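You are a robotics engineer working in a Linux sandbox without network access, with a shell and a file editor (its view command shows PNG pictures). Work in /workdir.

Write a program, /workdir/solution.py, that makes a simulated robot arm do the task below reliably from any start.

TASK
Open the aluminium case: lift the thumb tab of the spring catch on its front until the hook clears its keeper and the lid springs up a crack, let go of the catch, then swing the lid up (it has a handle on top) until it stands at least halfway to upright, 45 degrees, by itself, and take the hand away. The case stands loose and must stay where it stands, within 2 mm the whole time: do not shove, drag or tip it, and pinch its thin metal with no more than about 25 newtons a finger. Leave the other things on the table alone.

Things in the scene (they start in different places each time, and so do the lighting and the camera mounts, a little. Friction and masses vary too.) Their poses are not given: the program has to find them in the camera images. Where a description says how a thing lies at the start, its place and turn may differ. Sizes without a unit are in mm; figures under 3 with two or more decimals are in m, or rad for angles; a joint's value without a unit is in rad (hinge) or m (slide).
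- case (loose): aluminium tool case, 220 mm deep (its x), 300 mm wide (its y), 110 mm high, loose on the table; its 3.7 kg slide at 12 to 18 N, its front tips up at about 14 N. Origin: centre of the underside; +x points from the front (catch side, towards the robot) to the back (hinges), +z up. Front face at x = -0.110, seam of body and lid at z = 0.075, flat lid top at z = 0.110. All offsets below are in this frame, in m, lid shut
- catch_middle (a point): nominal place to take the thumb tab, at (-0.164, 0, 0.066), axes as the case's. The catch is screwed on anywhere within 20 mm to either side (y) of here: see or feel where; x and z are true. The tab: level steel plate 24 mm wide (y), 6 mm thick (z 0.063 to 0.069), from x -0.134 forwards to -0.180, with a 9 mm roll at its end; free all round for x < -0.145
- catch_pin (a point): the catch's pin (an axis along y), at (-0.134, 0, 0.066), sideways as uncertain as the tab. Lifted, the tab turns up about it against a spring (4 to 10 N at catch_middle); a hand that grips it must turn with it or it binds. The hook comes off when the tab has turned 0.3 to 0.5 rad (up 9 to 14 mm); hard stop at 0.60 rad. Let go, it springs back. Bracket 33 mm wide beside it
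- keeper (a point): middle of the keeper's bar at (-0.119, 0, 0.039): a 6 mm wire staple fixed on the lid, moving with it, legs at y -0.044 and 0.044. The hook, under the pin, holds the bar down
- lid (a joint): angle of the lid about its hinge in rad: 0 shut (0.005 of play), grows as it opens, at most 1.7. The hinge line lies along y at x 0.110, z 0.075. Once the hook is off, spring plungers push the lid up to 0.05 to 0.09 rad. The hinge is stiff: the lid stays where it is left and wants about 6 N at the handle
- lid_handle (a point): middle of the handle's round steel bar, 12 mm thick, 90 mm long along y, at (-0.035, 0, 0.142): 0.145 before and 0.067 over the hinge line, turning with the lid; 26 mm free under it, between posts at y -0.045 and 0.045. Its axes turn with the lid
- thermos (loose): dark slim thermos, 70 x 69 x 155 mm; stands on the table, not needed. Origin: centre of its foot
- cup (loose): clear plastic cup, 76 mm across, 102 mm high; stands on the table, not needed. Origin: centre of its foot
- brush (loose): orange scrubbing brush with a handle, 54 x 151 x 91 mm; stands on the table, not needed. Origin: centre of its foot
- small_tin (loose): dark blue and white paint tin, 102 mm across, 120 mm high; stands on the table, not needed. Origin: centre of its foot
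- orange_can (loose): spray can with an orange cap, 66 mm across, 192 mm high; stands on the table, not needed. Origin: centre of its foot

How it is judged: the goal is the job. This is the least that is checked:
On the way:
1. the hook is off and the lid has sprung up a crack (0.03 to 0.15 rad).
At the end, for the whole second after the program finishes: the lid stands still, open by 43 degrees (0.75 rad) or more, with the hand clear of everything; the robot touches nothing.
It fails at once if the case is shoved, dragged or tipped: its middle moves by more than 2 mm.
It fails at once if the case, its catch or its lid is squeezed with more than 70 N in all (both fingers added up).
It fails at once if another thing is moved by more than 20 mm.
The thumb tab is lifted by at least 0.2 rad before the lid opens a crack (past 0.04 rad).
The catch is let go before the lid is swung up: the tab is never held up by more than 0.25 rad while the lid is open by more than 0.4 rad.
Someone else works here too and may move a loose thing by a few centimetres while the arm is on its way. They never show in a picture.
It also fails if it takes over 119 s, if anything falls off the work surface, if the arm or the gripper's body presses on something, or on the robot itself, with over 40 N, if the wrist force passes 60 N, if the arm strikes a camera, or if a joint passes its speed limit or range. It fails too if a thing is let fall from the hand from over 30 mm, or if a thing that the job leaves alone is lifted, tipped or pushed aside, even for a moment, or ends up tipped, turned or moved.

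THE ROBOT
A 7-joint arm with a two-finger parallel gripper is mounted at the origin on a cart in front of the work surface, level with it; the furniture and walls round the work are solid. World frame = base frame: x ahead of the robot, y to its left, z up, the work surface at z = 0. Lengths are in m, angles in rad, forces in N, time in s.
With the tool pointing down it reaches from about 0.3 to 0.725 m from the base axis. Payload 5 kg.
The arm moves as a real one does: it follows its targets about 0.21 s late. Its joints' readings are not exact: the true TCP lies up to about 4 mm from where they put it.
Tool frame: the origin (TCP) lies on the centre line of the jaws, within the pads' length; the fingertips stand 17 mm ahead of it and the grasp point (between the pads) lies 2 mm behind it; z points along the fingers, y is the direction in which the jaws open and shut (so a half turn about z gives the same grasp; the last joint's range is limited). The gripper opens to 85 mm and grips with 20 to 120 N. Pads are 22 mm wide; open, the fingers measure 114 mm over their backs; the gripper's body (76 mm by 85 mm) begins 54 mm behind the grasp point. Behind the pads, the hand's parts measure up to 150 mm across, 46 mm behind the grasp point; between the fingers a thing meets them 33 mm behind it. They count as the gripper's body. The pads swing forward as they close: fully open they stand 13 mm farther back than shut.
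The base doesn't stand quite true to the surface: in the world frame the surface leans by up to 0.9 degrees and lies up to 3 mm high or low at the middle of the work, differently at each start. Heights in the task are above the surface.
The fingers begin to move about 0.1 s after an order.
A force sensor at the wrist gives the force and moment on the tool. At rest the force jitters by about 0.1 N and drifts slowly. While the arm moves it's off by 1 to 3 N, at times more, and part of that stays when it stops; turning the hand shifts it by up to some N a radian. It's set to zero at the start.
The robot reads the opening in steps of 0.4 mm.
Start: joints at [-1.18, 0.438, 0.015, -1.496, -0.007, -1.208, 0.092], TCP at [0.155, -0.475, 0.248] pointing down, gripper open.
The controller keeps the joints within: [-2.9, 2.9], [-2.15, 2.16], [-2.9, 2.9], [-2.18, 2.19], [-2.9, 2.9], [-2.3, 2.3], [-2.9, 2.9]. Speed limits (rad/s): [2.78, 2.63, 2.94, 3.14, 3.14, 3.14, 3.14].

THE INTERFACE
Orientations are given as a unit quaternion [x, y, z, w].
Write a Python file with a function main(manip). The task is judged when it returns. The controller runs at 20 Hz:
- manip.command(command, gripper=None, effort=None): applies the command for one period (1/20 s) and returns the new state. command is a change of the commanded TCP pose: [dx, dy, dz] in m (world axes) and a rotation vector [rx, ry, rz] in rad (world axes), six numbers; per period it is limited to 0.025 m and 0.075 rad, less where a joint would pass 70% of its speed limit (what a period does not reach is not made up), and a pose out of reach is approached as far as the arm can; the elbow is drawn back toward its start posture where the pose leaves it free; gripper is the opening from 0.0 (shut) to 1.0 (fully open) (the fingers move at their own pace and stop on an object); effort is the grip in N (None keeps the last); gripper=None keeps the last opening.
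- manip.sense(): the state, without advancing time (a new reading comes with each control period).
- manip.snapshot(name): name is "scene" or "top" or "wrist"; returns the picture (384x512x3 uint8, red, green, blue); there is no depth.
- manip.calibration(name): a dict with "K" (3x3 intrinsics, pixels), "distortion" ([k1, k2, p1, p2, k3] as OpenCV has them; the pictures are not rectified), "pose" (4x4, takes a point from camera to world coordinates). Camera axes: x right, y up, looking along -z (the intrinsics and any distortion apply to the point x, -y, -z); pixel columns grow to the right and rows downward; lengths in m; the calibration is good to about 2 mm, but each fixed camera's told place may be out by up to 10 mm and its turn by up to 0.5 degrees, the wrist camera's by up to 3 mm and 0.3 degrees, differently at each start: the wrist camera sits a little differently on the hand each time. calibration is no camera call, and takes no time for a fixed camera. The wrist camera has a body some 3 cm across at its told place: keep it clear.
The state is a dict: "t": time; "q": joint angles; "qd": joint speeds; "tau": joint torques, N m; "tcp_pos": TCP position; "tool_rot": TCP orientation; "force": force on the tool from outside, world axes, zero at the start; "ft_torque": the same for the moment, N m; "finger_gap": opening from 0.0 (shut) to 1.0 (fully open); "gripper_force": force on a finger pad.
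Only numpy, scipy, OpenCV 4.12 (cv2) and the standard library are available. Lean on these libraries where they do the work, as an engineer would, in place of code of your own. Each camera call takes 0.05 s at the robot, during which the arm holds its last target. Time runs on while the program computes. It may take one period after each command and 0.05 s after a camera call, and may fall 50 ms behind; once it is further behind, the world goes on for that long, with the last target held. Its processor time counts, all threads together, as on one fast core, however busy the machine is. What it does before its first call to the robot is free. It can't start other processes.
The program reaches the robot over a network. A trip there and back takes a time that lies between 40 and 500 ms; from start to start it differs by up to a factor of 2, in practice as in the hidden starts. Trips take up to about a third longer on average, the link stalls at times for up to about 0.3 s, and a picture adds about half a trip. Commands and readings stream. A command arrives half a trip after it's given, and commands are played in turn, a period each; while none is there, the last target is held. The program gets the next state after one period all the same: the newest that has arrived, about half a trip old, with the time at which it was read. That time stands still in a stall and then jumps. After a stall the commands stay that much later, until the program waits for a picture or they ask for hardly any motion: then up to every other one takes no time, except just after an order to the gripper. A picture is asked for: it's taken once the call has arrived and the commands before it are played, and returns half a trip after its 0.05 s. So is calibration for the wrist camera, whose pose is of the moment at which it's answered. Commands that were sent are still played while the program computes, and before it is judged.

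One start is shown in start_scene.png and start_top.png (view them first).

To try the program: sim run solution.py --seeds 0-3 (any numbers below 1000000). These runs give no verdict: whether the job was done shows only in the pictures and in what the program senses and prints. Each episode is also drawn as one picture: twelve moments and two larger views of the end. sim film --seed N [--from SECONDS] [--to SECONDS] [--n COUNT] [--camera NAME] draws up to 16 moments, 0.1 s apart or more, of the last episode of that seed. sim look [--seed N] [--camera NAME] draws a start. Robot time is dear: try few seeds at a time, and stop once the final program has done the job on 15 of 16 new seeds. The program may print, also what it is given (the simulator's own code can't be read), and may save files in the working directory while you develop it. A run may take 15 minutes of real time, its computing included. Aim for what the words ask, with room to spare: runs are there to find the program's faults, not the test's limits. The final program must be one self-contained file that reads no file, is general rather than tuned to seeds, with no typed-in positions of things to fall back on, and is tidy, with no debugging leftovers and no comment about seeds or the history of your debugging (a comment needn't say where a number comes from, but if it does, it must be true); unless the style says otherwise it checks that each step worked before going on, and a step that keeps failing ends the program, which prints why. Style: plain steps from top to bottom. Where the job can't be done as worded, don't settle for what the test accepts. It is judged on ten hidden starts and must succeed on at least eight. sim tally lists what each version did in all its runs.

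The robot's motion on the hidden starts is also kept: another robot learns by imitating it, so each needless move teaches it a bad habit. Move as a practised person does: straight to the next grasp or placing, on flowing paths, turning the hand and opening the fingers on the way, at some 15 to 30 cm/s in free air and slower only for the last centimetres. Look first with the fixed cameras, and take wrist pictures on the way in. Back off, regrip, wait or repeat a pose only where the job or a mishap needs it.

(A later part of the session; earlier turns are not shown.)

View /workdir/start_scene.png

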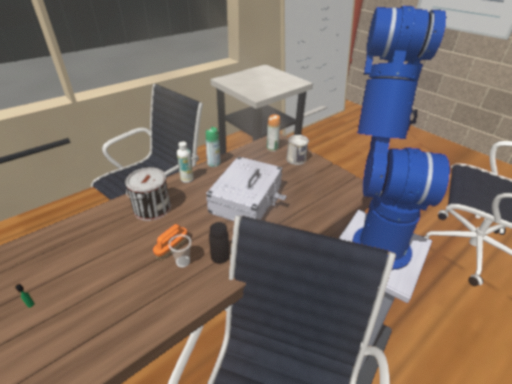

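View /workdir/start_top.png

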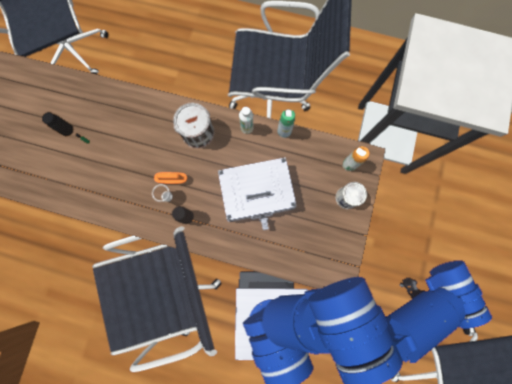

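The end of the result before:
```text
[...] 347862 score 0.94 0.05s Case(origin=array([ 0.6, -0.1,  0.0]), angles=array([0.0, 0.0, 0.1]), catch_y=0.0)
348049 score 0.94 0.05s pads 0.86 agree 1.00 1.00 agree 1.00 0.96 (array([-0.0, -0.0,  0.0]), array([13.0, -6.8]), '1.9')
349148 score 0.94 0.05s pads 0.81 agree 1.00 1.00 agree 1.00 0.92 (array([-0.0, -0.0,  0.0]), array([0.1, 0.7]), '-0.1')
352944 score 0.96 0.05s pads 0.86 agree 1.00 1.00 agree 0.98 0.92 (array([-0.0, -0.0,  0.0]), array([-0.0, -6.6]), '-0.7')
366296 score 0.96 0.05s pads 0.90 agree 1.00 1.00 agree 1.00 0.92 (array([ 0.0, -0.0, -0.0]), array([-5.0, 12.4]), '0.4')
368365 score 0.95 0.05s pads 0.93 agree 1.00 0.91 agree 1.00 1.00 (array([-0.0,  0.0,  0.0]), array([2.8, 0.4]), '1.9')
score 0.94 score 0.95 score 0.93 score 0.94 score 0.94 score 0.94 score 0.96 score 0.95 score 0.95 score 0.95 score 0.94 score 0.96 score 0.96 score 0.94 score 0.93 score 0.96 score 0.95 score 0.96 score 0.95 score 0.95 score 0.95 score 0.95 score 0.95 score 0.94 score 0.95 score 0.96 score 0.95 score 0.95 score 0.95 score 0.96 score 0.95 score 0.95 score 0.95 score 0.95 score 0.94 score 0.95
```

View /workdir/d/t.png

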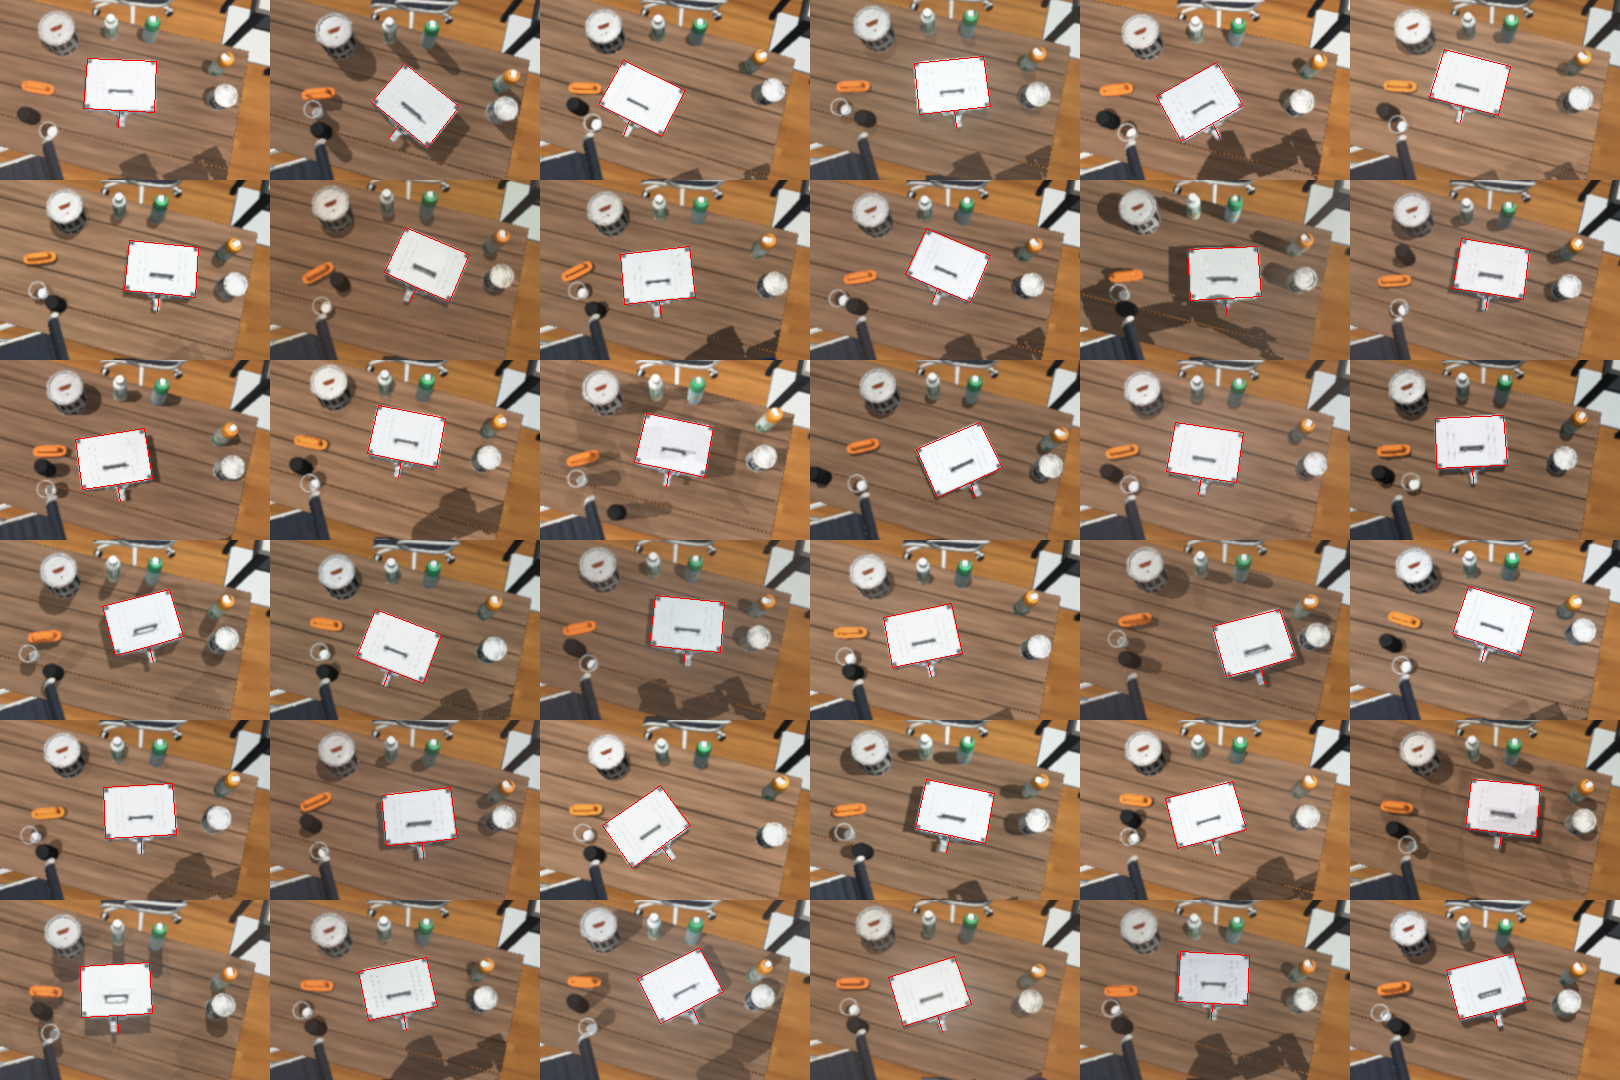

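```bash
cd /workdir; cat > t8.py <<'E'
from solution import *
import pickle,glob
np.set_printoptions(precision=1,suppress=True,linewidth=190,floatmode='fixed',sign=' ')
def mk(im,cal): return View(im,cal['K'],cal['distortion'],cal['pose'][:3,3],Rot.from_matrix(cal['pose'][:3,:3]))
I=[]
for f in sorted(glob.glob('d/r_*')):
    log,pics,cal,fits=pickle.load(open(f,'rb'))
    if not fits: continue
    s=pics[1][2];R=Rot.from_quat(s['tool_rot']);v0=mk(pics[1][1],cal['wrist']);m=find_camera_mount(v0,s['tcp_pos'],R)
    uv,n,o,fa=edge_profiles(m,m.darkness(),PAD_EDGES,4);r=o[fa.argmax(1)]
    seg=np.array([np.median(x) for x in np.split(r,[8,16,21,29,37])])
    c=Case(*fits[-1]);s=pics[4][2];R4=Rot.from_quat(s['tool_rot']);v=replace(m,image=pics[4][1],pos=s['tcp_pos']+R4.apply(m.pos),rot=R4*m.rot)
    # centre of the held tab in the tool frame
    h=replace(m,image=pics[4][1]);E=outline(((.002,k*.012,.006),(.009,k*.012,.006),(0,k,0),8) for k in SIDES)
    _,_,o,fa=edge_profiles(h,h.metal(),E,4);r=o[fa.argmax(1)].reshape(2,-1)
    print(f[4:10],seg,(R.inv().apply(v0.pos-pics[1][2]['tcp_pos'])-m.pos)*1e3,'crack %.3f'%measure_crack(v,c),'tab px',np.median(r,1),'q3 %.2f %.2f'%(pics[3][2]['q'][2],s['q'][2]),np.sign(pics[3][2]['tau'][[0,2,4,5]]),np.sign(s['tau'][[0,2,4,5]]))
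    b=cv2.resize(m.image[:,:,::-1],None,fx=5,fy=5,interpolation=cv2.INTER_CUBIC)
    for p in uv: cv2.circle(b,tuple(int(q) for q in np.round(p*5+2)),1,(0,255,0),-1)
    I.append(np.hstack([b[1130:1500,660:880],b[1130:1500,1580:1800]]))
cv2.imwrite('d/w.png',np.vstack([np.hstack(I[k:k+4]) for k in (4,8)]))
E
python3 t8.py
```

View /workdir/d/w.png

```text
299729 [ 0.6 -1.4 -0.8  0.8 -1.3 -0.4] [-3.4  0.3  0.9] crack 0.096 tab px [-0.9 -1.0] q3 -0.00 0.12 [ 1.0 -1.0  1.0  1.0] [-1.0  1.0 -1.0 -1.0]
302809 [ 0.6 -1.6 -0.4  0.5 -0.8 -0.8] [-0.0  2.4 -0.4] crack 0.064 tab px [-0.8 -0.9] q3 0.05 0.05 [ 1.0 -1.0  1.0  1.0] [-1.0  1.0 -1.0 -1.0]
317114 [ 0.6 -1.2 -0.6  0.8 -1.1 -0.4] [-3.0  0.9 -0.7] crack -0.012 tab px [-0.5 -1.7] q3 0.07 -0.08 [ 1.0 -1.0  1.0  1.0] [ 1.0 -1.0 -1.0 -1.0]
318225 [ 0.7 -1.7 -0.4  0.4 -1.0 -1.0] [-4.1  1.0  0.9] crack 0.068 tab px [-0.8 -1.1] q3 0.03 0.18 [ 1.0 -1.0  1.0  1.0] [-1.0  1.0  1.0 -1.0]
324904 [ 0.6 -1.4 -0.8  0.6 -1.3 -0.6] [-2.1 -1.0 -0.1] crack 0.064 tab px [-0.6 -1.1] q3 0.03 0.06 [ 1.0 -1.0  1.0  1.0] [-1.0  1.0 -1.0 -1.0]
335646 [ 0.6 -1.6 -0.6  0.6 -1.2 -0.8] [-1.4 -0.2 -1.3] crack 0.096 tab px [-1.0 -0.8] q3 0.01 0.14 [ 1.0 -1.0  1.0  1.0] [-1.0  1.0 -1.0 -1.0]
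336435 [ 0.6 -1.2 -0.8  0.5 -1.4 -0.4] [-2.3 -1.8  2.1] crack 0.092 tab px [-0.8 -1.0] q3 0.01 0.22 [ 1.0 -1.0  1.0  1.0] [-1.0  1.0  1.0 -1.0]
339451 [ 0.6 -1.4 -0.8  0.5 -1.4 -0.6] [-1.8 -0.6 -0.8] crack 0.072 tab px [-0.8 -1.1] q3 0.11 0.25 [ 1.0 -1.0  1.0  1.0] [-1.0  1.0  1.0 -1.0]
341358 [ 0.6 -1.8 -0.4  0.6 -1.0 -1.0] [ 0.1 -0.3 -1.9] crack -0.012 tab px [-0.6 -1.0] q3 -0.00 -0.03 [ 1.0 -1.0  1.0  1.0] [-1.0  1.0  1.0 -1.0]
343403 [ 0.6 -1.8 -0.4  0.7 -1.2 -1.0] [-2.0 -1.6 -2.2] crack 0.068 tab px [-0.4 -1.4] q3 0.09 -0.09 [ 1.0 -1.0  1.0  1.0] [-1.0  1.0 -1.0 -1.0]
345060 [ 0.5 -1.3 -0.8  0.5 -1.4 -0.6] [-1.7  0.3 -0.9] crack 0.064 tab px [-1.0 -1.1] q3 0.03 0.06 [ 1.0 -1.0  1.0  1.0] [-1.0  1.0 -1.0 -1.0]
348049 [ 0.6 -1.6 -0.8  0.5 -1.0 -0.6] [-3.2  0.0  1.0] crack 0.060 tab px [-0.9 -0.9] q3 -0.00 0.14 [ 1.0 -1.0  1.0  1.0] [-1.0  1.0 -1.0 -1.0]
349148 [ 0.6 -1.2 -0.8  0.6 -1.6 -0.6] [-3.8  0.8  1.9] crack 0.060 tab px [-0.5 -1.0] q3 0.05 0.09 [ 1.0 -1.0  1.0  1.0] [-1.0  1.0 -1.0 -1.0]
352944 [ 0.7 -1.6 -0.6  0.5 -1.2 -0.6] [-3.6 -1.0 -0.6] crack 0.064 tab px [-1.0 -0.8] q3 0.03 0.13 [ 1.0 -1.0  1.0  1.0] [-1.0  1.0 -1.0 -1.0]
366296 [ 0.6 -1.5 -0.8  0.7 -1.2 -0.6] [-2.9 -1.8 -0.7] crack 0.088 tab px [-0.8 -1.2] q3 0.05 0.05 [ 1.0 -1.0  1.0  1.0] [-1.0  1.0 -1.0 -1.0]
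368365 [ 0.6 -1.4 -0.6  0.5 -1.2 -0.6] [ 1.1  0.2  0.5] crack 0.096 tab px [-1.0 -0.7] q3 -0.00 0.10 [ 1.0 -1.0  1.0  1.0] [-1.0  1.0 -1.0 -1.0]
```

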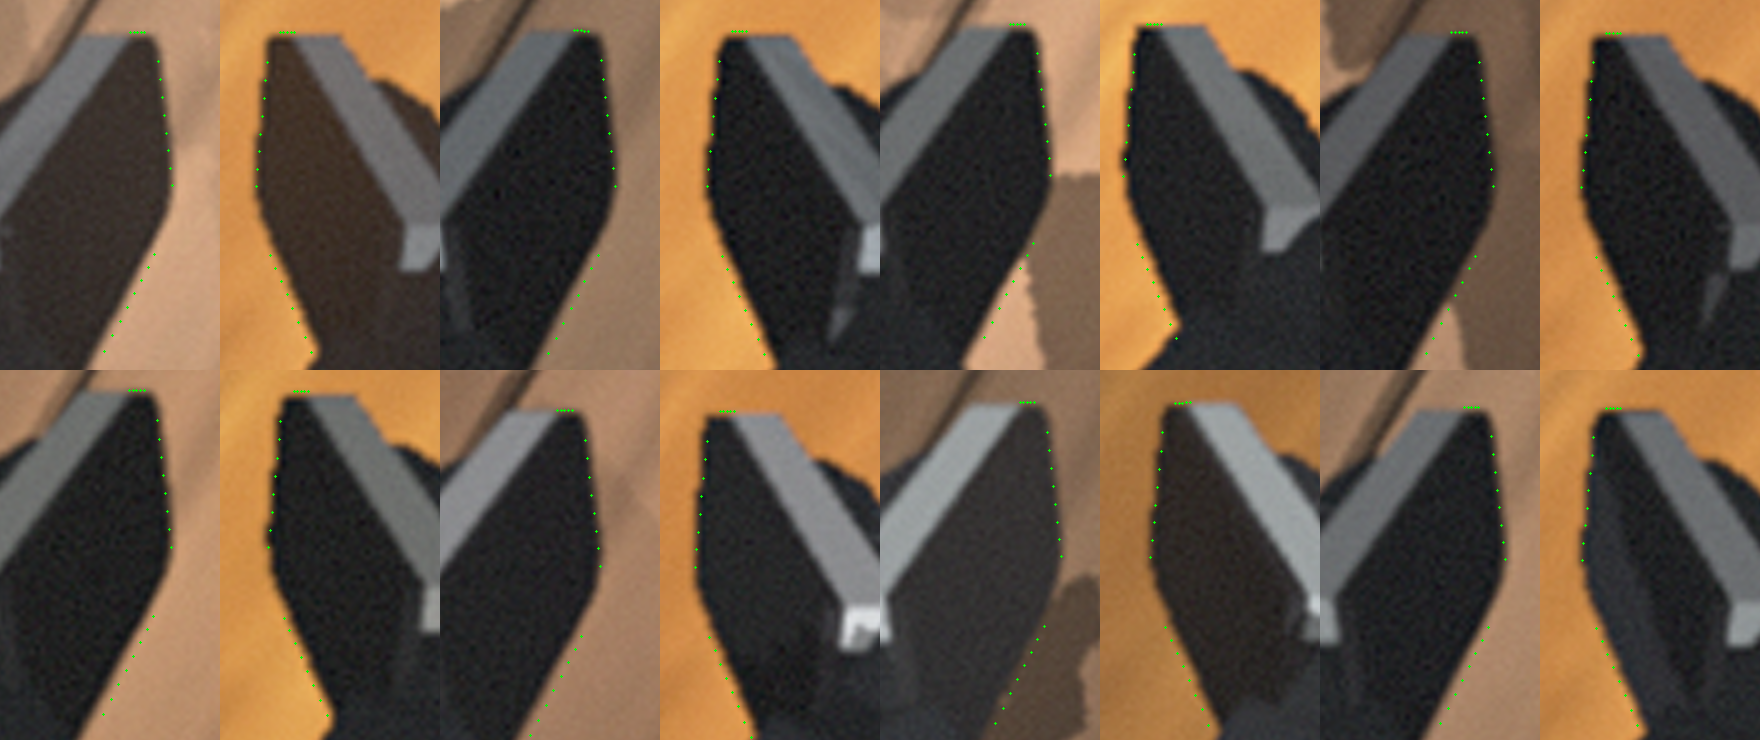

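```bash
cd /workdir; cat > t9.py <<'E'
from solution import *
import pickle,glob
def mk(im,cal): return View(im,cal['K'],cal['distortion'],cal['pose'][:3,3],Rot.from_matrix(cal['pose'][:3,:3]))
D=[]
for f in sorted(glob.glob('d/r_*')):
    log,pics,cal,fits=pickle.load(open(f,'rb'))
    if not fits: continue
    s=pics[1][2];m=find_camera_mount(mk(pics[1][1],cal['wrist']),s['tcp_pos'],Rot.from_quat(s['tool_rot']))
    uv,n,o,fa=edge_profiles(m,m.darkness(),PAD_EDGES,3);D.append((m,uv+o[fa.argmax(1),None]*n,n))
def E(N,F,T): return outline(seg for y in (-.0425,.0425) for seg in (((.007,y,T),(-.008,y,T),(0,0,1),8),((F,y,-.006),(F,y,-.021),(-1,0,0),8),((N,1.025*y,T),(N,1.06*y,T),(1,0,0),5)))[::3]
r=least_squares(lambda p:np.concatenate([((m.project(E(*p))-f)*n).sum(1) for m,f,n in D]),[PAD_NEAR,PAD_FAR,PAD_TIP],loss='soft_l1',x_scale=1e-3);print(r.x,r.fun.std())
s=open('solution.py').read().replace("0.0104, -0.0116, 0.0013","%.4f, %.4f, %.4f"%tuple(r.x));open('solution.py','w').write(s)
E
python3 t9.py; OMP_NUM_THREADS=1 python3 t7.py | cut -c1-110 | head -18; cat solution.py rec.py > dev.py; sim run dev.py --seeds 41,43,60,64 > o6.txt; python3 sm.py o6.txt; sim film --seed 41 --from 0 --to 20 --n 2 --camera scene; sed -n '1,45p;235,500p' solution.py
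```

```text
[ 0.00952304 -0.01012243  0.00222744] 0.3342168668543291
299729 score 0.95 0.05s pads 1.00 agree 1.00 1.00 agree 0.98 0.96 (array([-0.0, -0.1,  0.2]), array([-12.6,  -
302809 score 0.95 0.05s pads 1.00 agree 1.00 1.00 agree 0.98 0.96 (array([ 0.1, -0.1,  0.2]), array([12.6,  6.
317114 score 0.94 0.05s pads 1.00 agree 1.00 1.00 agree 1.00 0.62 (array([0.1, 0.0, 0.3]), array([-1.7, 11.7])
318225 score 0.95 0.05s pads 1.00 agree 1.00 1.00 agree 1.00 0.88 (array([-0.0, -0.0,  0.0]), array([-11.5,   
324427 score 0.94 0.05s Case(origin=array([0.6, 0.2, 0.0]), angles=array([0.0, 0.0, 0.6]), catch_y=0.0)
324904 score 0.95 0.05s pads 1.00 agree 1.00 1.00 agree 0.97 0.83 (array([-0.0,  0.0,  0.0]), array([ 8.0, -2.
335646 score 0.93 0.05s pads 1.00 agree 1.00 1.00 agree 1.00 0.96 (array([ 0.0, -0.1,  0.1]), array([-0.4, 21.
336435 score 0.95 0.05s pads 1.00 agree 0.95 0.95 agree 0.95 1.00 (array([-0.0,  0.2, -0.1]), array([-13.4, -1
339451 score 0.95 0.05s pads 1.00 agree 1.00 1.00 agree 1.00 0.92 (array([-0.0,  0.1,  0.0]), array([8.5, 4.6]
341358 score 0.96 0.05s pads 1.00 agree 1.00 1.00 agree 0.95 0.83 (array([-0.1, -0.1,  0.1]), array([-8.2,  8.
343403 score 0.96 0.05s pads 1.00 agree 1.00 1.00 agree 1.00 0.88 (array([ 0.0, -0.1,  0.1]), array([11.9,  0.
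345060 score 0.94 0.05s pads 1.00 agree 1.00 1.00 agree 1.00 0.88 (array([-0.1,  0.0, -0.1]), array([ 0.0, -8.
347862 score 0.94 0.05s Case(origin=array([ 0.6, -0.1,  0.0]), angles=array([0.0, 0.0, 0.1]), catch_y=0.0)
348049 score 0.94 0.05s pads 1.00 agree 1.00 1.00 agree 1.00 0.96 (array([-0.0, -0.1,  0.0]), array([13.1, -6.
349148 score 0.94 0.05s pads 1.00 agree 1.00 1.00 agree 1.00 0.92 (array([-0.1,  0.1, -0.1]), array([0.2, 0.6]
352944 score 0.96 0.05s pads 1.00 agree 1.00 1.00 agree 0.98 0.92 (array([-0.1, -0.0,  0.0]), array([ 0.1, -6.
366296 score 0.96 0.05s pads 1.00 agree 1.00 1.00 agree 1.00 0.92 (array([-0.0, -0.1,  0.2]), array([-5.0, 12.
368365 score 0.95 0.04s pads 1.00 agree 1.00 0.91 agree 1.00 1.00 (array([-0.0,  0.0,  0.1]), array([2.8, 0.4]
seed 41: ran (26.03 s, 0.05 s of it while the program computed) | {'wrist_N': 14.4, 'joint_speed': 0.33} | The catch is off and the lid has sprung up by 0.07 rad. | The lid stands open at 54 degrees. | done at 20.7083 | /workdir/d/r_324427.pkl
    case [621.8 162.5  -2.1] [ 0.0  0.8 32.9] top-final [-1.6 10.0] v1-v2 [2.8 1.1] q4 -1.96 -0.62 q7 1.38
    grip dy -1.0 F0 [-7.6 -2.2  2.0] min [-14.5 -12.1  -7.2] max [1.9 9.4 5.5] gf 23 rise [10.9  0.1 21.3]
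    swing min [-5.9 -3.7 -5.3] max [0.8 2.2 2.1] first contact lid 0.088 depth first 13.1 min 3.8 max 13.1
    SHIFT tab(top) [ 0.4 -0.0] tab(scene) [-0.1 -0.5] middle [ 0.2 -0.3] tab y -0.2
seed 43: ran (24.27 s, 0.12 s of it while the program computed) | {'wrist_N': 14.76, 'joint_speed': 0.36} | The catch is off and the lid has sprung up by 0.06 rad. | The lid stands open at 55 degrees. | done at 19.1 | /workdir/d/r_347862.pkl
    case [ 621.1 -132.6    2.3] [0.0 0.0 5.6] top-final [4.6 7.2] v1-v2 [-1.5 -0.3] q4 -1.98 -0.6 q7 1.4
    grip dy 0.1 F0 [-6.0  1.4  2.3] min [-12.5 -10.5  -7.0] max [2.4 8.6 5.7] gf 23 rise [11.6 -0.3 21.4]
    swing min [-5.7 -3.9 -4.8] max [1.0 2.4 2.1] first contact lid 0.082 depth first 13.8 min 5.0 max 13.8
    SHIFT tab(top) [ 0.5 -0.4] tab(scene) [0.0 0.0] middle [ 0.6 -0.6] tab y -0.4
seed 60: ran (24.99 s, 0.11 s of it while the program computed) | {'wrist_N': 14.13, 'joint_speed': 0.33} | The catch is off and the lid has sprung up by 0.07 rad. | The lid stands open at 54 degrees. | done at 19.575 | /workdir/d/r_346444.pkl
    case [ 550.0 -106.9   -1.6] [-0.0  0.1 16.0] top-final [10.1 -1.0] v1-v2 [1.3 2.9] q4 -2.09 -0.89 q7 1.25
    grip dy -0.1 F0 [-5.5 -0.3  1.5] min [-12.3  -9.2 -12.0] max [8.3 8.0 4.9] gf 23 rise [10.2 -0.7 20.9]
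    swing min [-6.1 -4.4 -5.2] max [1.3 2.4 3.5] first contact lid 0.086 depth first 13.4 min 5.1 max 13.4
    SHIFT tab(top) [-1.0 -0.3] tab(scene) [-0.9  0.0] middle [-0.7 -0.3] tab y -0.2
seed 64: ran (26.92 s, 0.12 s of it while the program computed) | {'wrist_N': 12.69, 'joint_speed': 0.33} | The catch is off and the lid has sprung up by 0.08 rad. | The lid stands open at 54 degrees. | done at 21.3917 | /workdir/d/r_386767.pkl | 4 run
    case [557.3 183.2  -4.3] [ 0.0  1.2 34.1] top-final [14.2 -1.4] v1-v2 [2.6 1.3] q4 -2.08 -0.66 q7 1.44
    grip dy -0.9 F0 [-5.5 -1.7  2.6] min [-11.5 -12.6  -8.0] max [4.8 9.5 6.7] gf 23 rise [11.1 -0.4 20.8]
    swing min [-5.9 -4.7 -6.3] max [1.2 2.4 2.2] first contact lid 0.070 depth first 13.3 min 5.0 max 13.3
    SHIFT tab(top) [-0.1 -0.8] tab(scene) [ 0.2 -0.5] middle [ 0.2 -0.7] tab y -0.7
picture: /workdir/pics/part_0_41.png
"""Open the aluminium case: lift the catch's tab, let it go, swing the lid up by its handle."""
from dataclasses import dataclass, replace

import cv2
import numpy as np
from scipy.interpolate import BPoly
from scipy.ndimage import gaussian_filter1d, map_coordinates
from scipy.optimize import least_squares
from scipy.spatial.transform import Rotation as Rot

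# The case, in its own frame (m).
DEPTH, WIDTH, LID_TOP = 0.220, 0.300, 0.110
HINGE = np.array([0.110, 0.0, 0.075])
HANDLE = np.array([-0.035, 0.0, 0.142])
BAR_RADIUS = 0.006
PIN = np.array([-0.134, 0.0, 0.066])
TAB_END, TAB_TOP, TAB_WIDTH = -0.180, 0.069, 0.024
TAB_RIBS = (-0.167, -0.160, -0.153)

# The hand, in the tool frame (m).
MAX_GAP = 0.085
OPEN_TIP, SHUT_TIP = 0.004, 0.017
PAD_NEAR, PAD_FAR, PAD_TIP = 0.0095, -0.0101, 0.0022  # an open pad's outline, as the camera sees it
GRIP = 20.0  # N

# The arm: each joint's axis and the link that follows it.
AXES = np.array([[0, 0, 1], [0, 1, 0], [0, 0, 1], [0, -1, 0], [0, 0, 1], [0, -1, 0], [0, 0, 1.0]])
LINKS = AXES * np.array([0.331, 0.0998, 0.4202, 0.0826, 0.3408, 0.0598, 0.3418])[:, None]
# Ranges of the first six joints that keep the elbow upright and off its stops, and the wrist bent.
EASY_POSTURE = np.array([(-2.8, 2.8), (-2.0, 2.0), (0.0, 0.0), (-2.10, -0.55), (-1.0, 1.0), (-2.2, -0.25)])
PERIOD = 0.05

# The job. A tilt leans the top of the hand away from the hinge (rad).
TAB_HOLD = np.array([-0.176, 0.0, 0.066])
TAB_GAP = 0.050
TAB_RELIEF = 0.0013  # m per rad of turn: on the exact arc the hand tends to push the case away
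TAB_LEAD = 1.08  # the hand turns a little more than the tab, so that the pads' friction helps
TAB_TURNS = (0.54, 0.60)  # the second only if the hook still holds
BAR_DEPTHS = (0.0155, 0.009)  # of the handle's bar behind the fingertip: lid shut, lid open
LID_CRACK, LID_ENOUGH, LID_OPEN = 0.03, 0.83, 0.95
VIEW_TILT, TAB_TILT, HANDLE_TILT, OPEN_TILT = 0.31, 0.18, 0.66, 0.10
MIN_TILT = -0.41  # any farther and the wrist camera nears the handle
TAB_YIELD = 1e-4  # m/s per N
SLIDING_FORCE = 12.0  # N

    col, row = cv2.minMaxLoc(cv2.matchTemplate(greyness(plan_view(case)), template, cv2.TM_CCOEFF))[3]
    corner = np.array([xs[col + margin] - step / 2, ys[row + margin] - step / 2, 0])
    return replace(case, origin=case.point(corner - [TAB_END, -TAB_WIDTH / 2, 0]))


def fit_case(view, case, close_up):
    """Exact pose of the case from a wrist picture, or None if the picture does not bear it out.

    A close-up misses the lid's sides, so it keeps the height, the lean and the catch's offset.
    """
    tab = np.r_[TAB_EDGES, RIB_EDGES] if close_up else TAB_EDGES
    lid = LID_FRONT if close_up else np.r_[LID_FRONT, LID_SIDES]
    on_tab = np.arange(0, len(tab) + len(lid), 3) < len(tab)

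    def model(p):
        # The front shows several parallel lines, so it gives only a direction: p[7] lets it slide.
        c = Case(p[:3], p[3:6], p[6])
        return np.r_[c.catch_point(tab), c.point(lid + [p[7], 0, 0])]

    case = spot_tab(view, case)
    free = 1e-3 if close_up else 1.0
    guess = np.r_[case.origin, case.angles, case.catch_y, 0.0]
    spread = np.array([0.05, 0.05, 0.005 * free, 0.01 * free, 0.01 * free, 0.2, 0.05 * free, 0.01])
    reaches = [np.where(on_tab, 3, reach) for reach in ((12, 6, 3) if close_up else (32, 12, 6, 3))]
    p, agrees = fit_edges(view, view.metal(), model, guess, spread, reaches)
    if agrees[on_tab].mean() < 0.7 or agrees[~on_tab].mean() < (0.25 if close_up else 0.5):
        return None
    return Case(p[:3], p[3:6], p[6])


def best_angle(view, edges_at, angles):
    """The angle, of those given, at which both edges of edges_at(angle) best match the picture."""
    edges = np.concatenate([edges_at(angle) for angle in angles])
    fall = edge_profiles(view, view.metal(), edges, 1.5)[3].max(axis=1)
    return angles[np.sqrt(fall).reshape(len(angles), 2, -1).mean(axis=2).min(axis=1).argmax()]


def measure_crack(view, case):
    """The angle of the nearly shut lid, from its front edge."""
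    return best_angle(view, lambda lid: case.lid_point(LID_FRONT, lid), np.arange(-0.012, 0.15, 0.004))


def measure_lid(view, case):
    """The angle of the raised lid, from the two flanks of the handle's dark bar."""
    half = case.rot.apply([0.0, 0.035, 0.0])

    def edges_at(lid):
        bar = case.lid_point(HANDLE, lid)
        across = np.cross(bar - view.pos, half)
        across /= np.linalg.norm(across)
        return outline((flank - half, flank + half, -s * across, 16)
                       for s in SIDES for flank in [bar + s * BAR_RADIUS * across])

    return best_angle(view, edges_at, np.arange(0.04, 1.3, 0.01))


# ---------------------------------------------------------------- hand poses

def tab_hand(case, tilt):
    """Fingers down, jaws across the tab, camera over the case."""
    return case.rot * about_y(-tilt) * Rot.from_euler("x", np.pi)


def tab_pose(case, turn, tilt):
    """The fingertips on the sides of the tab, turned up with it about its pin."""
    rot = tab_hand(case, max(tilt - TAB_LEAD * turn, MIN_TILT))
    hold = case.catch_point(PIN + about_y(turn).apply(TAB_HOLD - PIN) - [TAB_RELIEF * turn, 0, 0])
    return hold - rot.apply([0, 0, SHUT_TIP - 0.008]), rot


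def handle_pose(case, lid, tilt, depth):
    """The open hand astride the handle, its front pad on the bar at this depth from the fingertip."""
    rot = tab_hand(case, tilt) * Rot.from_euler("z", np.pi / 2)
    return case.lid_point(HANDLE, lid) - rot.apply([0, MAX_GAP / 2 - BAR_RADIUS, OPEN_TIP - depth]), rot


def reachable_tilt(pose_at, wanted):
    """The tilt nearest to the wanted one at which pose_at(tilt) leaves the arm in an easy posture."""
    def misses(x):
        angles, tilt = x[:6], x[6]
        pos, frame = np.zeros(3), np.eye(3)
        for axis, link, angle in zip(AXES, LINKS, np.r_[angles, 0.0]):
            frame = frame @ cv2.Rodrigues(axis * angle)[0]
            pos += frame @ link
        goal, rot = pose_at(tilt)
        strain = angles - np.clip(angles, *EASY_POSTURE.T)
        return np.r_[pos - goal, 0.3 * (frame[:, 2] - rot.apply([0, 0, 1])), 0.1 * strain,
                     0.01 * (tilt - wanted)]

    x, y, _ = pose_at(wanted)[0]
    guess = np.array([np.arctan2(y, x), 0.5, 0.0, -1.5, 0.0, -0.9, wanted])
    leeway = np.array([0.9, 1.0, 0.5, 1.2, 1.2, 1.2, 0.35])
    return least_squares(misses, guess, bounds=(guess - leeway, guess + leeway), xtol=1e-3).x[6]


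# ---------------------------------------------------------------- moving

def progress(cruise_time, ramp=0.6):
    """Shares of a move done after each period, easing in and out of a steady pace."""
    ease = np.hanning(round(ramp / PERIOD) + 2)[1:-1]
    pace = np.convolve(np.ones(max(round(cruise_time / PERIOD), 1)), ease)
    return np.cumsum(pace) / pace.sum()


def round_the_base(start, end):
    """The control point of a curve from start to end that does not cut in towards the base."""
    middle = (start + end) / 2
    scale = ((np.hypot(*start[:2]) + np.hypot(*end[:2])) / 2 / np.hypot(*middle[:2])) ** 2
    return middle * [scale, scale, 1]


class Arm:
    """The robot, with the pose last commanded and the newest state."""

    def __init__(self, manip):
        self.manip = manip
        self.state = manip.sense()
        self.pos, self.rot = self.measured()

    def measured(self):
        return np.array(self.state["tcp_pos"]), Rot.from_quat(self.state["tool_rot"])

    @property
    def force(self):
        return np.array(self.state["force"])

    @property
    def gap(self):
        return self.state["finger_gap"] * MAX_GAP

    def step(self, pos, rot, gap=None):
        change = np.r_[pos - self.pos, (rot * self.rot.inv()).as_rotvec()]
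        self.state = self.manip.command(change, None if gap is None else gap / MAX_GAP, GRIP)
        self.pos, self.rot = pos, rot

    def wait(self, done, seconds, gap=None):
        """Stand still until done() or for this long; tells whether it came true."""
        for _ in range(round(seconds / PERIOD)):
            self.step(self.pos, self.rot, gap)
            gap = None
            if done():
                return True
        return False

    def move(self, points, rot, speed=0.28, gap=None, guard=np.inf):
        """Follow a Bezier curve to the last point; stops and returns False on a push over guard (N)."""
        curve = BPoly(np.array([self.pos, *points])[:, None], [0, 1])
        start, turn, rest = self.rot, (rot * self.rot.inv()).as_rotvec(), self.force
        pace = np.linalg.norm(curve.derivative()(np.linspace(0.1, 0.9, 20)), axis=1).max()
        for u in progress(max(pace / speed, np.linalg.norm(turn) / 1.1)):
            self.step(curve(u), Rot.from_rotvec(u * turn) * start, gap)
            gap = None
            if np.linalg.norm(self.force - rest) > guard:
                return False
        return True

    def arrive(self, within=0.006):
        """Let the arm catch up. If it stays short, return False and carry on from where it is."""
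        arrived = self.wait(lambda: np.linalg.norm(self.measured()[0] - self.pos) < within, 1.8)
        if not arrived:
            self.pos, self.rot = self.measured()
        return arrived

    def look(self, mount):
        """A wrist picture, placed by the pose that the arm reports with it."""
        image = self.manip.snapshot("wrist")
        self.state = self.manip.sense()
        pos, rot = self.measured()
        return replace(mount, image=image, pos=pos + rot.apply(mount.pos), rot=rot * mount.rot)


# ---------------------------------------------------------------- steps

def retry(attempt, problem, tries=3):
    """The first result of attempt() that is not None."""
    for _ in range(tries):
        result = attempt()
        if result is not None:
            return result
    raise StepFailed(problem)


def approach_tab(arm, mount, case):
    """Come down to just over the tab, measuring the case on the way; returns it and the hand's tilt."""
    for _ in range(4):
        above = case.point([-0.15, 0.0, 0.25])
        tilt = reachable_tilt(lambda t: (above, tab_hand(case, t)), VIEW_TILT)
        arm.move([round_the_base(arm.pos, above), above], tab_hand(case, tilt), gap=TAB_GAP)
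        arm.arrive()
        view = arm.look(mount)
        seen = fit_case(view, case, close_up=False)
        if seen is None:
            print("The case is not clear in the wrist picture; looking again.")
            spotted = spot_tab(view, case)
            if np.linalg.norm(spotted.origin - case.origin) < 0.10:
                case = spotted
            continue

        case = seen
        tilt = reachable_tilt(lambda t: tab_pose(case, 0.0, t), TAB_TILT)
        pos, rot = tab_pose(case, 0.0, tilt)
        arm.move([pos + [0, 0, 0.030]], rot, speed=0.22)
        arm.arrive()
        seen = fit_case(arm.look(mount), case, close_up=True)
        if seen is not None:
            return seen, reachable_tilt(lambda t: tab_pose(seen, 0.0, t), tilt)
        print("The tab is not clear in the close-up; looking again.")
    raise StepFailed("the wrist camera cannot make out the case and its tab")


def grip_tab(arm, case, tilt):
    """Take the tab by its sides; returns the force reading from just before, or None on a miss."""
    pos, rot = tab_pose(case, 0.0, tilt)
    over = pos + [0, 0, 0.025]
    if np.linalg.norm((pos - arm.pos)[:2]) > 0.010:
        arm.move([over], rot, speed=0.15)
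    if not arm.move([over, pos], rot, speed=0.08, guard=6.0):
        return None
    if not arm.arrive(within=0.0012):
        arm.move([pos], rot, speed=0.03)
        arm.arrive(within=0.0012)
    unloaded = arm.force
    held = arm.wait(lambda: arm.state["gripper_force"] > GRIP / 2 and arm.gap < TAB_WIDTH + 0.002,
                    2.0, gap=0.0)
    return unloaded if held and arm.gap > TAB_WIDTH - 0.004 else None


def lift_tab(arm, mount, case, tilt, unloaded):
    """Turn the tab up about its pin until the lid springs; returns the lid's angle."""
    give, start = np.zeros(3), 0.0
    for end in TAB_TURNS:
        for u in np.r_[progress((end - start) / 0.33, ramp=1.0), np.ones(5)]:
            turn = start + u * (end - start)
            load = arm.force - unloaded
            # Yield along and across the tab, where a force would only shove the case.
            axes = (case.rot * about_y(turn)).apply([[1, 0, 0], [0, 1, 0]])
            give += PERIOD * TAB_YIELD * (axes @ load) @ axes
            pos, rot = tab_pose(case, turn, tilt)
            arm.step(pos + give, rot)
        lid = measure_crack(arm.look(mount), case)
        if lid > LID_CRACK:
            break
        print("The hook still holds.")
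        start = end
    return lid


def let_go_of_tab(arm):
    if not arm.wait(lambda: arm.gap > TAB_WIDTH + 0.002, 2.0, gap=TAB_GAP):
        raise StepFailed("the fingers do not open")


def release_catch(arm, mount, case):
    """Unhook the catch and let it go; returns the case's pose and the lid's angle."""
    for _ in range(3):
        case, tilt = approach_tab(arm, mount, case)
        unloaded = grip_tab(arm, case, tilt)
        lid = 0.0 if unloaded is None else lift_tab(arm, mount, case, tilt, unloaded)
        let_go_of_tab(arm)
        if lid > LID_CRACK:
            return case, lid
        print("The fingers missed the tab." if unloaded is None else "The lid did not spring up.")
    raise StepFailed("the catch does not come off")


def swing_lid(arm, case, start):
```

```bash
cd /workdir; sim run solution.py --seeds 200-207 > f1.txt; grep -v printed f1.txt | sed 's/peaks (.*): //' ; python3 -c "
import cv2;print(cv2.imread('pics/part_0_41.png').shape)"; sim film --seed 200 --from 8 --to 21 --n 16 --camera wrist
```

```text
seed 200: ran (22.04 s, 0.1 s of it while the program computed)
  {'wrist_N': 13.69, 'joint_speed': 0.43}
    The catch is off and the lid has sprung up by 0.09 rad.
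    The lid stands open at 54 degrees.
seed 201: ran (22.97 s, 0.05 s of it while the program computed)
  {'wrist_N': 14.35, 'joint_speed': 0.31}
    The catch is off and the lid has sprung up by 0.08 rad.
    The lid stands open at 54 degrees.
seed 202: ran (20.45 s, 0.07 s of it while the program computed)
  {'wrist_N': 16.69, 'joint_speed': 0.33}
    The catch is off and the lid has sprung up by 0.07 rad.
    The lid stands open at 54 degrees.
seed 203: ran (21.17 s, 0.19 s of it while the program computed)
  {'wrist_N': 15.63, 'joint_speed': 0.3}
    The catch is off and the lid has sprung up by 0.06 rad.
    The lid stands open at 54 degrees.
seed 204: ran (23.27 s, 0.15 s of it while the program computed)
  {'wrist_N': 20.49, 'joint_speed': 0.44}
    The catch is off and the lid has sprung up by 0.05 rad.
    The lid stands open at 54 degrees.
seed 205: ran (21.1 s, 0.06 s of it while the program computed)
  {'wrist_N': 16.59, 'joint_speed': 0.34}
    The catch is off and the lid has sprung up by 0.07 rad.
    The lid stands open at 54 degrees.
seed 206: ran (20.72 s, 0.13 s of it while the program computed)
  {'wrist_N': 14.73, 'joint_speed': 0.34}
    The catch is off and the lid has sprung up by 0.07 rad.
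    The lid stands open at 54 degrees.
seed 207: ran (21.65 s, 0.14 s of it while the program computed)
  {'wrist_N': 16.79, 'joint_speed': 0.39}
    The catch is off and the lid has sprung up by 0.10 rad.
    The lid stands open at 55 degrees.
seed 200 drawn, picture: /workdir/pics/film_53_200.png
seed 201 drawn, picture: /workdir/pics/film_53_201.png
seed 202 drawn, picture: /workdir/pics/film_53_202.png
seed 203 drawn, picture: /workdir/pics/film_53_203.png
seed 204 drawn, picture: /workdir/pics/film_53_204.png
seed 205 drawn, picture: /workdir/pics/film_53_205.png
seed 206 drawn, picture: /workdir/pics/film_53_206.png
seed 207 drawn, picture: /workdir/pics/film_53_207.png
8 run
(450, 1200, 3)
picture: /workdir/pics/part_1_200.png
```

View /workdir/pics/part_1_200.png

```bash
cd /workdir; sim run solution.py --seeds 208-215 > f2.txt; grep -v -e printed -e drawn f2.txt | sed 's/peaks (.*): //' ; python3 -c "
import cv2,glob,numpy as np
I=[]
for s in range(200,216):
    b=cv2.imread(sorted(glob.glob('pics/film_*_%d.png'%s))[-1]);I.append(np.hstack([cv2.resize(b[470:600,990:1130],(242,225),interpolation=cv2.INTER_CUBIC),cv2.resize(b[675:,:600],(258,225))]))
cv2.imwrite('d/w.png',np.vstack([np.hstack(I[k:k+4]) for k in range(0,16,4)]))"; sim tally; sed -n '500,$p' solution.py
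```

View /workdir/d/w.png

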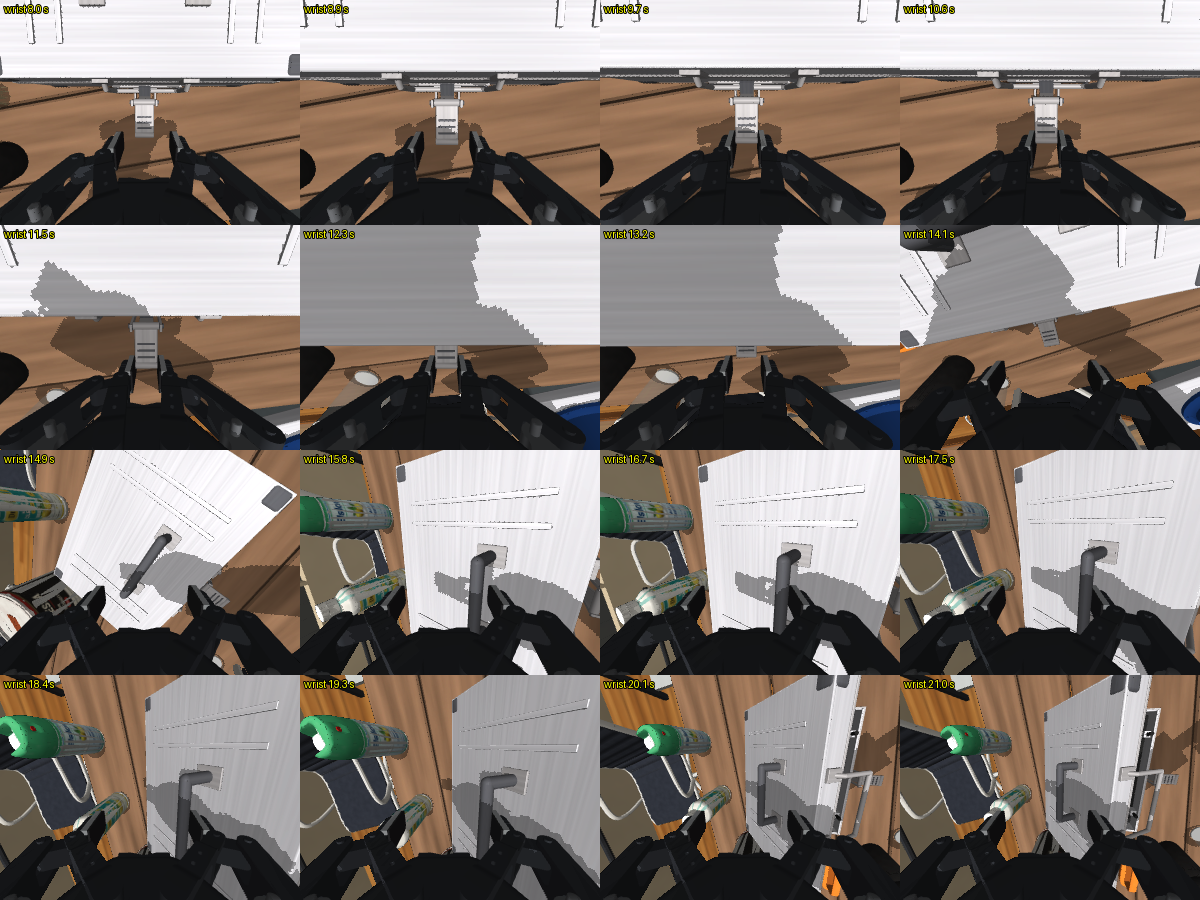

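```text
seed 208: ran (21.31 s, 0.12 s of it while the program computed)
  {'wrist_N': 11.76, 'joint_speed': 0.37}
    The catch is off and the lid has sprung up by 0.07 rad.
    The lid stands open at 54 degrees.
seed 209: ran (21.17 s, 0.12 s of it while the program computed)
  {'wrist_N': 18.06, 'joint_speed': 0.37}
    The catch is off and the lid has sprung up by 0.08 rad.
    The lid stands open at 54 degrees.
seed 210: ran (21.56 s, 0.12 s of it while the program computed)
  {'wrist_N': 14.02, 'joint_speed': 0.32}
    The catch is off and the lid has sprung up by 0.08 rad.
    The lid stands open at 54 degrees.
seed 211: ran (22.15 s, 0.14 s of it while the program computed)
  {'wrist_N': 15.76, 'joint_speed': 0.39}
    The catch is off and the lid has sprung up by 0.08 rad.
    The lid stands open at 55 degrees.
seed 212: ran (20.93 s, 0.05 s of it while the program computed)
  {'wrist_N': 14.86, 'joint_speed': 0.31}
    The catch is off and the lid has sprung up by 0.07 rad.
    The lid stands open at 54 degrees.
seed 213: ran (22.59 s, 0.13 s of it while the program computed)
  {'wrist_N': 15.68, 'joint_speed': 0.35}
    The catch is off and the lid has sprung up by 0.07 rad.
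    The lid stands open at 54 degrees.
seed 214: ran (20.07 s, 0.14 s of it while the program computed)
  {'wrist_N': 11.79, 'joint_speed': 0.3}
    The catch is off and the lid has sprung up by 0.08 rad.
    The lid stands open at 54 degrees.
seed 215: ran (21.22 s, 0.11 s of it while the program computed)
  {'wrist_N': 14.22, 'joint_speed': 0.31}
    The catch is off and the lid has sprung up by 0.06 rad.
    The lid stands open at 55 degrees.
8 run
version 1, probe0.py: 6 runs, on seeds 0-5; peak wrist force 0 N, highest fall 0 mm, largest shift of a thing to be left alone 0 mm
version 2, probe1.py: 1 runs, on seeds 0; peak wrist force 1 N, highest fall 0 mm, largest shift of a thing to be left alone 0 mm
version 3, probe2.py: 6 runs, on seeds 1,7,11,14,17,20; peak wrist force 1 N, highest fall 0 mm, largest shift of a thing to be left alone 0 mm
version 4, probe3.py: 3 runs, on seeds 1,7,17; peak wrist force 33 N, highest fall 0 mm, largest shift of a thing to be left alone 0 mm
version 5, dev.py: 1 runs, on seeds 1; peak wrist force 16 N, highest fall 0 mm, largest shift of a thing to be left alone 1 mm
version 6, dev.py: 4 runs, on seeds 1,7,11,20; peak wrist force 21 N, highest fall 0 mm, largest shift of a thing to be left alone 1 mm
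version 7, dev.py: 4 runs, on seeds 1,7,11,20; peak wrist force 21 N, highest fall 0 mm, largest shift of a thing to be left alone 1 mm
version 8, dev2.py: 2 runs, on seeds 14,17; peak wrist force 17 N, highest fall 0 mm, largest shift of a thing to be left alone 0 mm
version 9, dev.py: 6 runs, on seeds 30-35; peak wrist force 15 N, highest fall 0 mm, largest shift of a thing to be left alone 1 mm
version 10, dev.py: 8 runs, on seeds 32,34,40-45; peak wrist force 18 N, highest fall 0 mm, largest shift of a thing to be left alone 1 mm
version 11, dev.py: 4 runs, on seeds 41,43,60,64; peak wrist force 15 N, highest fall 0 mm, largest shift of a thing to be left alone 1 mm
version 12, solution.py as it stands: 16 runs, on seeds 200-215; peak wrist force 20 N, highest fall 0 mm, largest shift of a thing to be left alone 1 mm
def swing_lid(arm, case, start):
    """Put a finger before the handle's bar, sweep it round the hinge from this angle and draw it out."""
    first = reachable_tilt(lambda t: handle_pose(case, 0.0, t, 0.0), HANDLE_TILT)
    last = reachable_tilt(lambda t: handle_pose(case, LID_OPEN, t, 0.0), OPEN_TILT)

    def pose_at(angle):
        # The bar creeps towards the fingertip, so that friction lifts the lid and does not shove it.
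        # The hand rights itself early, so that the shoulder does not reverse and stick.
        left = (1 - angle / LID_OPEN) ** 2
        return handle_pose(case, angle, last + left * (first - last),
                           BAR_DEPTHS[1] + left * (BAR_DEPTHS[0] - BAR_DEPTHS[1]))

    pos, rot = pose_at(start)
    rise = np.r_[arm.pos[:2], max(arm.pos[2], pos[2] + 0.04)]
    arm.move([rise, pos + rot.apply([0, 0.015, -0.075]), pos + rot.apply([0, 0.025, -0.020]), pos],
             rot, gap=MAX_GAP)
    arm.arrive()

    unloaded = arm.force
    for u in progress((LID_OPEN - start) / 0.5, ramp=1.0):
        arm.step(*pose_at(start + u * (LID_OPEN - start)))
        if np.linalg.norm(arm.force - unloaded) > SLIDING_FORCE:
            print("The lid binds.")
            break
    arm.move(arm.pos + arm.rot.apply([[0, 0.006, -0.012], [0, 0.018, -0.095]]), arm.rot, speed=0.2)
    arm.arrive()


def raise_lid(arm, mount, case):
    """Swing the lid up until it is seen to stand open by itself; returns its angle."""
    lid = 0.0
    for _ in range(3):
        swing_lid(arm, case, max(lid - 0.04, LID_CRACK))
        lid = measure_lid(arm.look(mount), case)
        if lid > LID_ENOUGH:
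            return lid
        print(f"The lid stands at only {np.degrees(lid):.0f} degrees.")
    raise StepFailed("the lid does not stay open far enough")


def main(manip):
    arm = Arm(manip)
    try:
        case = retry(lambda: find_case_from_above(take_view(manip, "top")),
                     "the top camera shows no case")
        mount = retry(lambda: find_camera_mount(take_view(manip, "wrist"), *arm.measured()),
                      "the wrist camera does not show the fingertips")
        case, lid = release_catch(arm, mount, case)
        print(f"The catch is off and the lid has sprung up by {lid:.2f} rad.")
        lid = raise_lid(arm, mount, case)
        print(f"The lid stands open at {np.degrees(lid):.0f} degrees.")
    except StepFailed as problem:
        print(f"Stopped: {problem}.")
```

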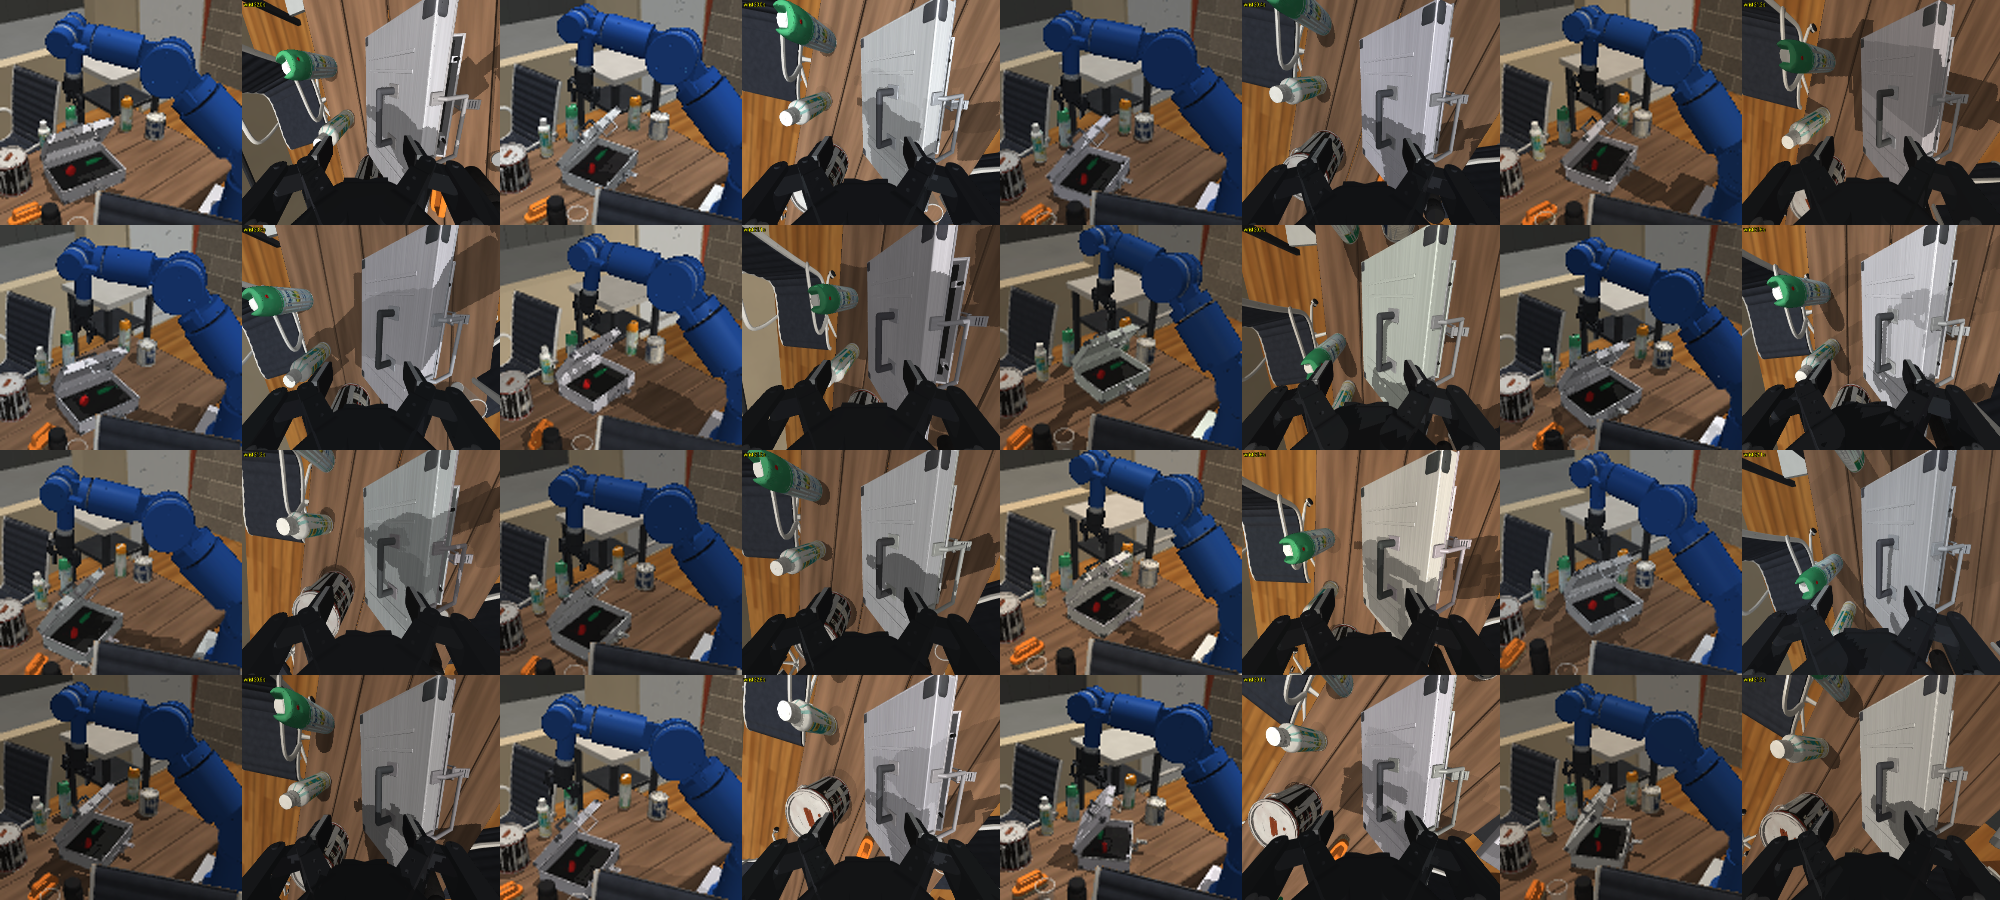

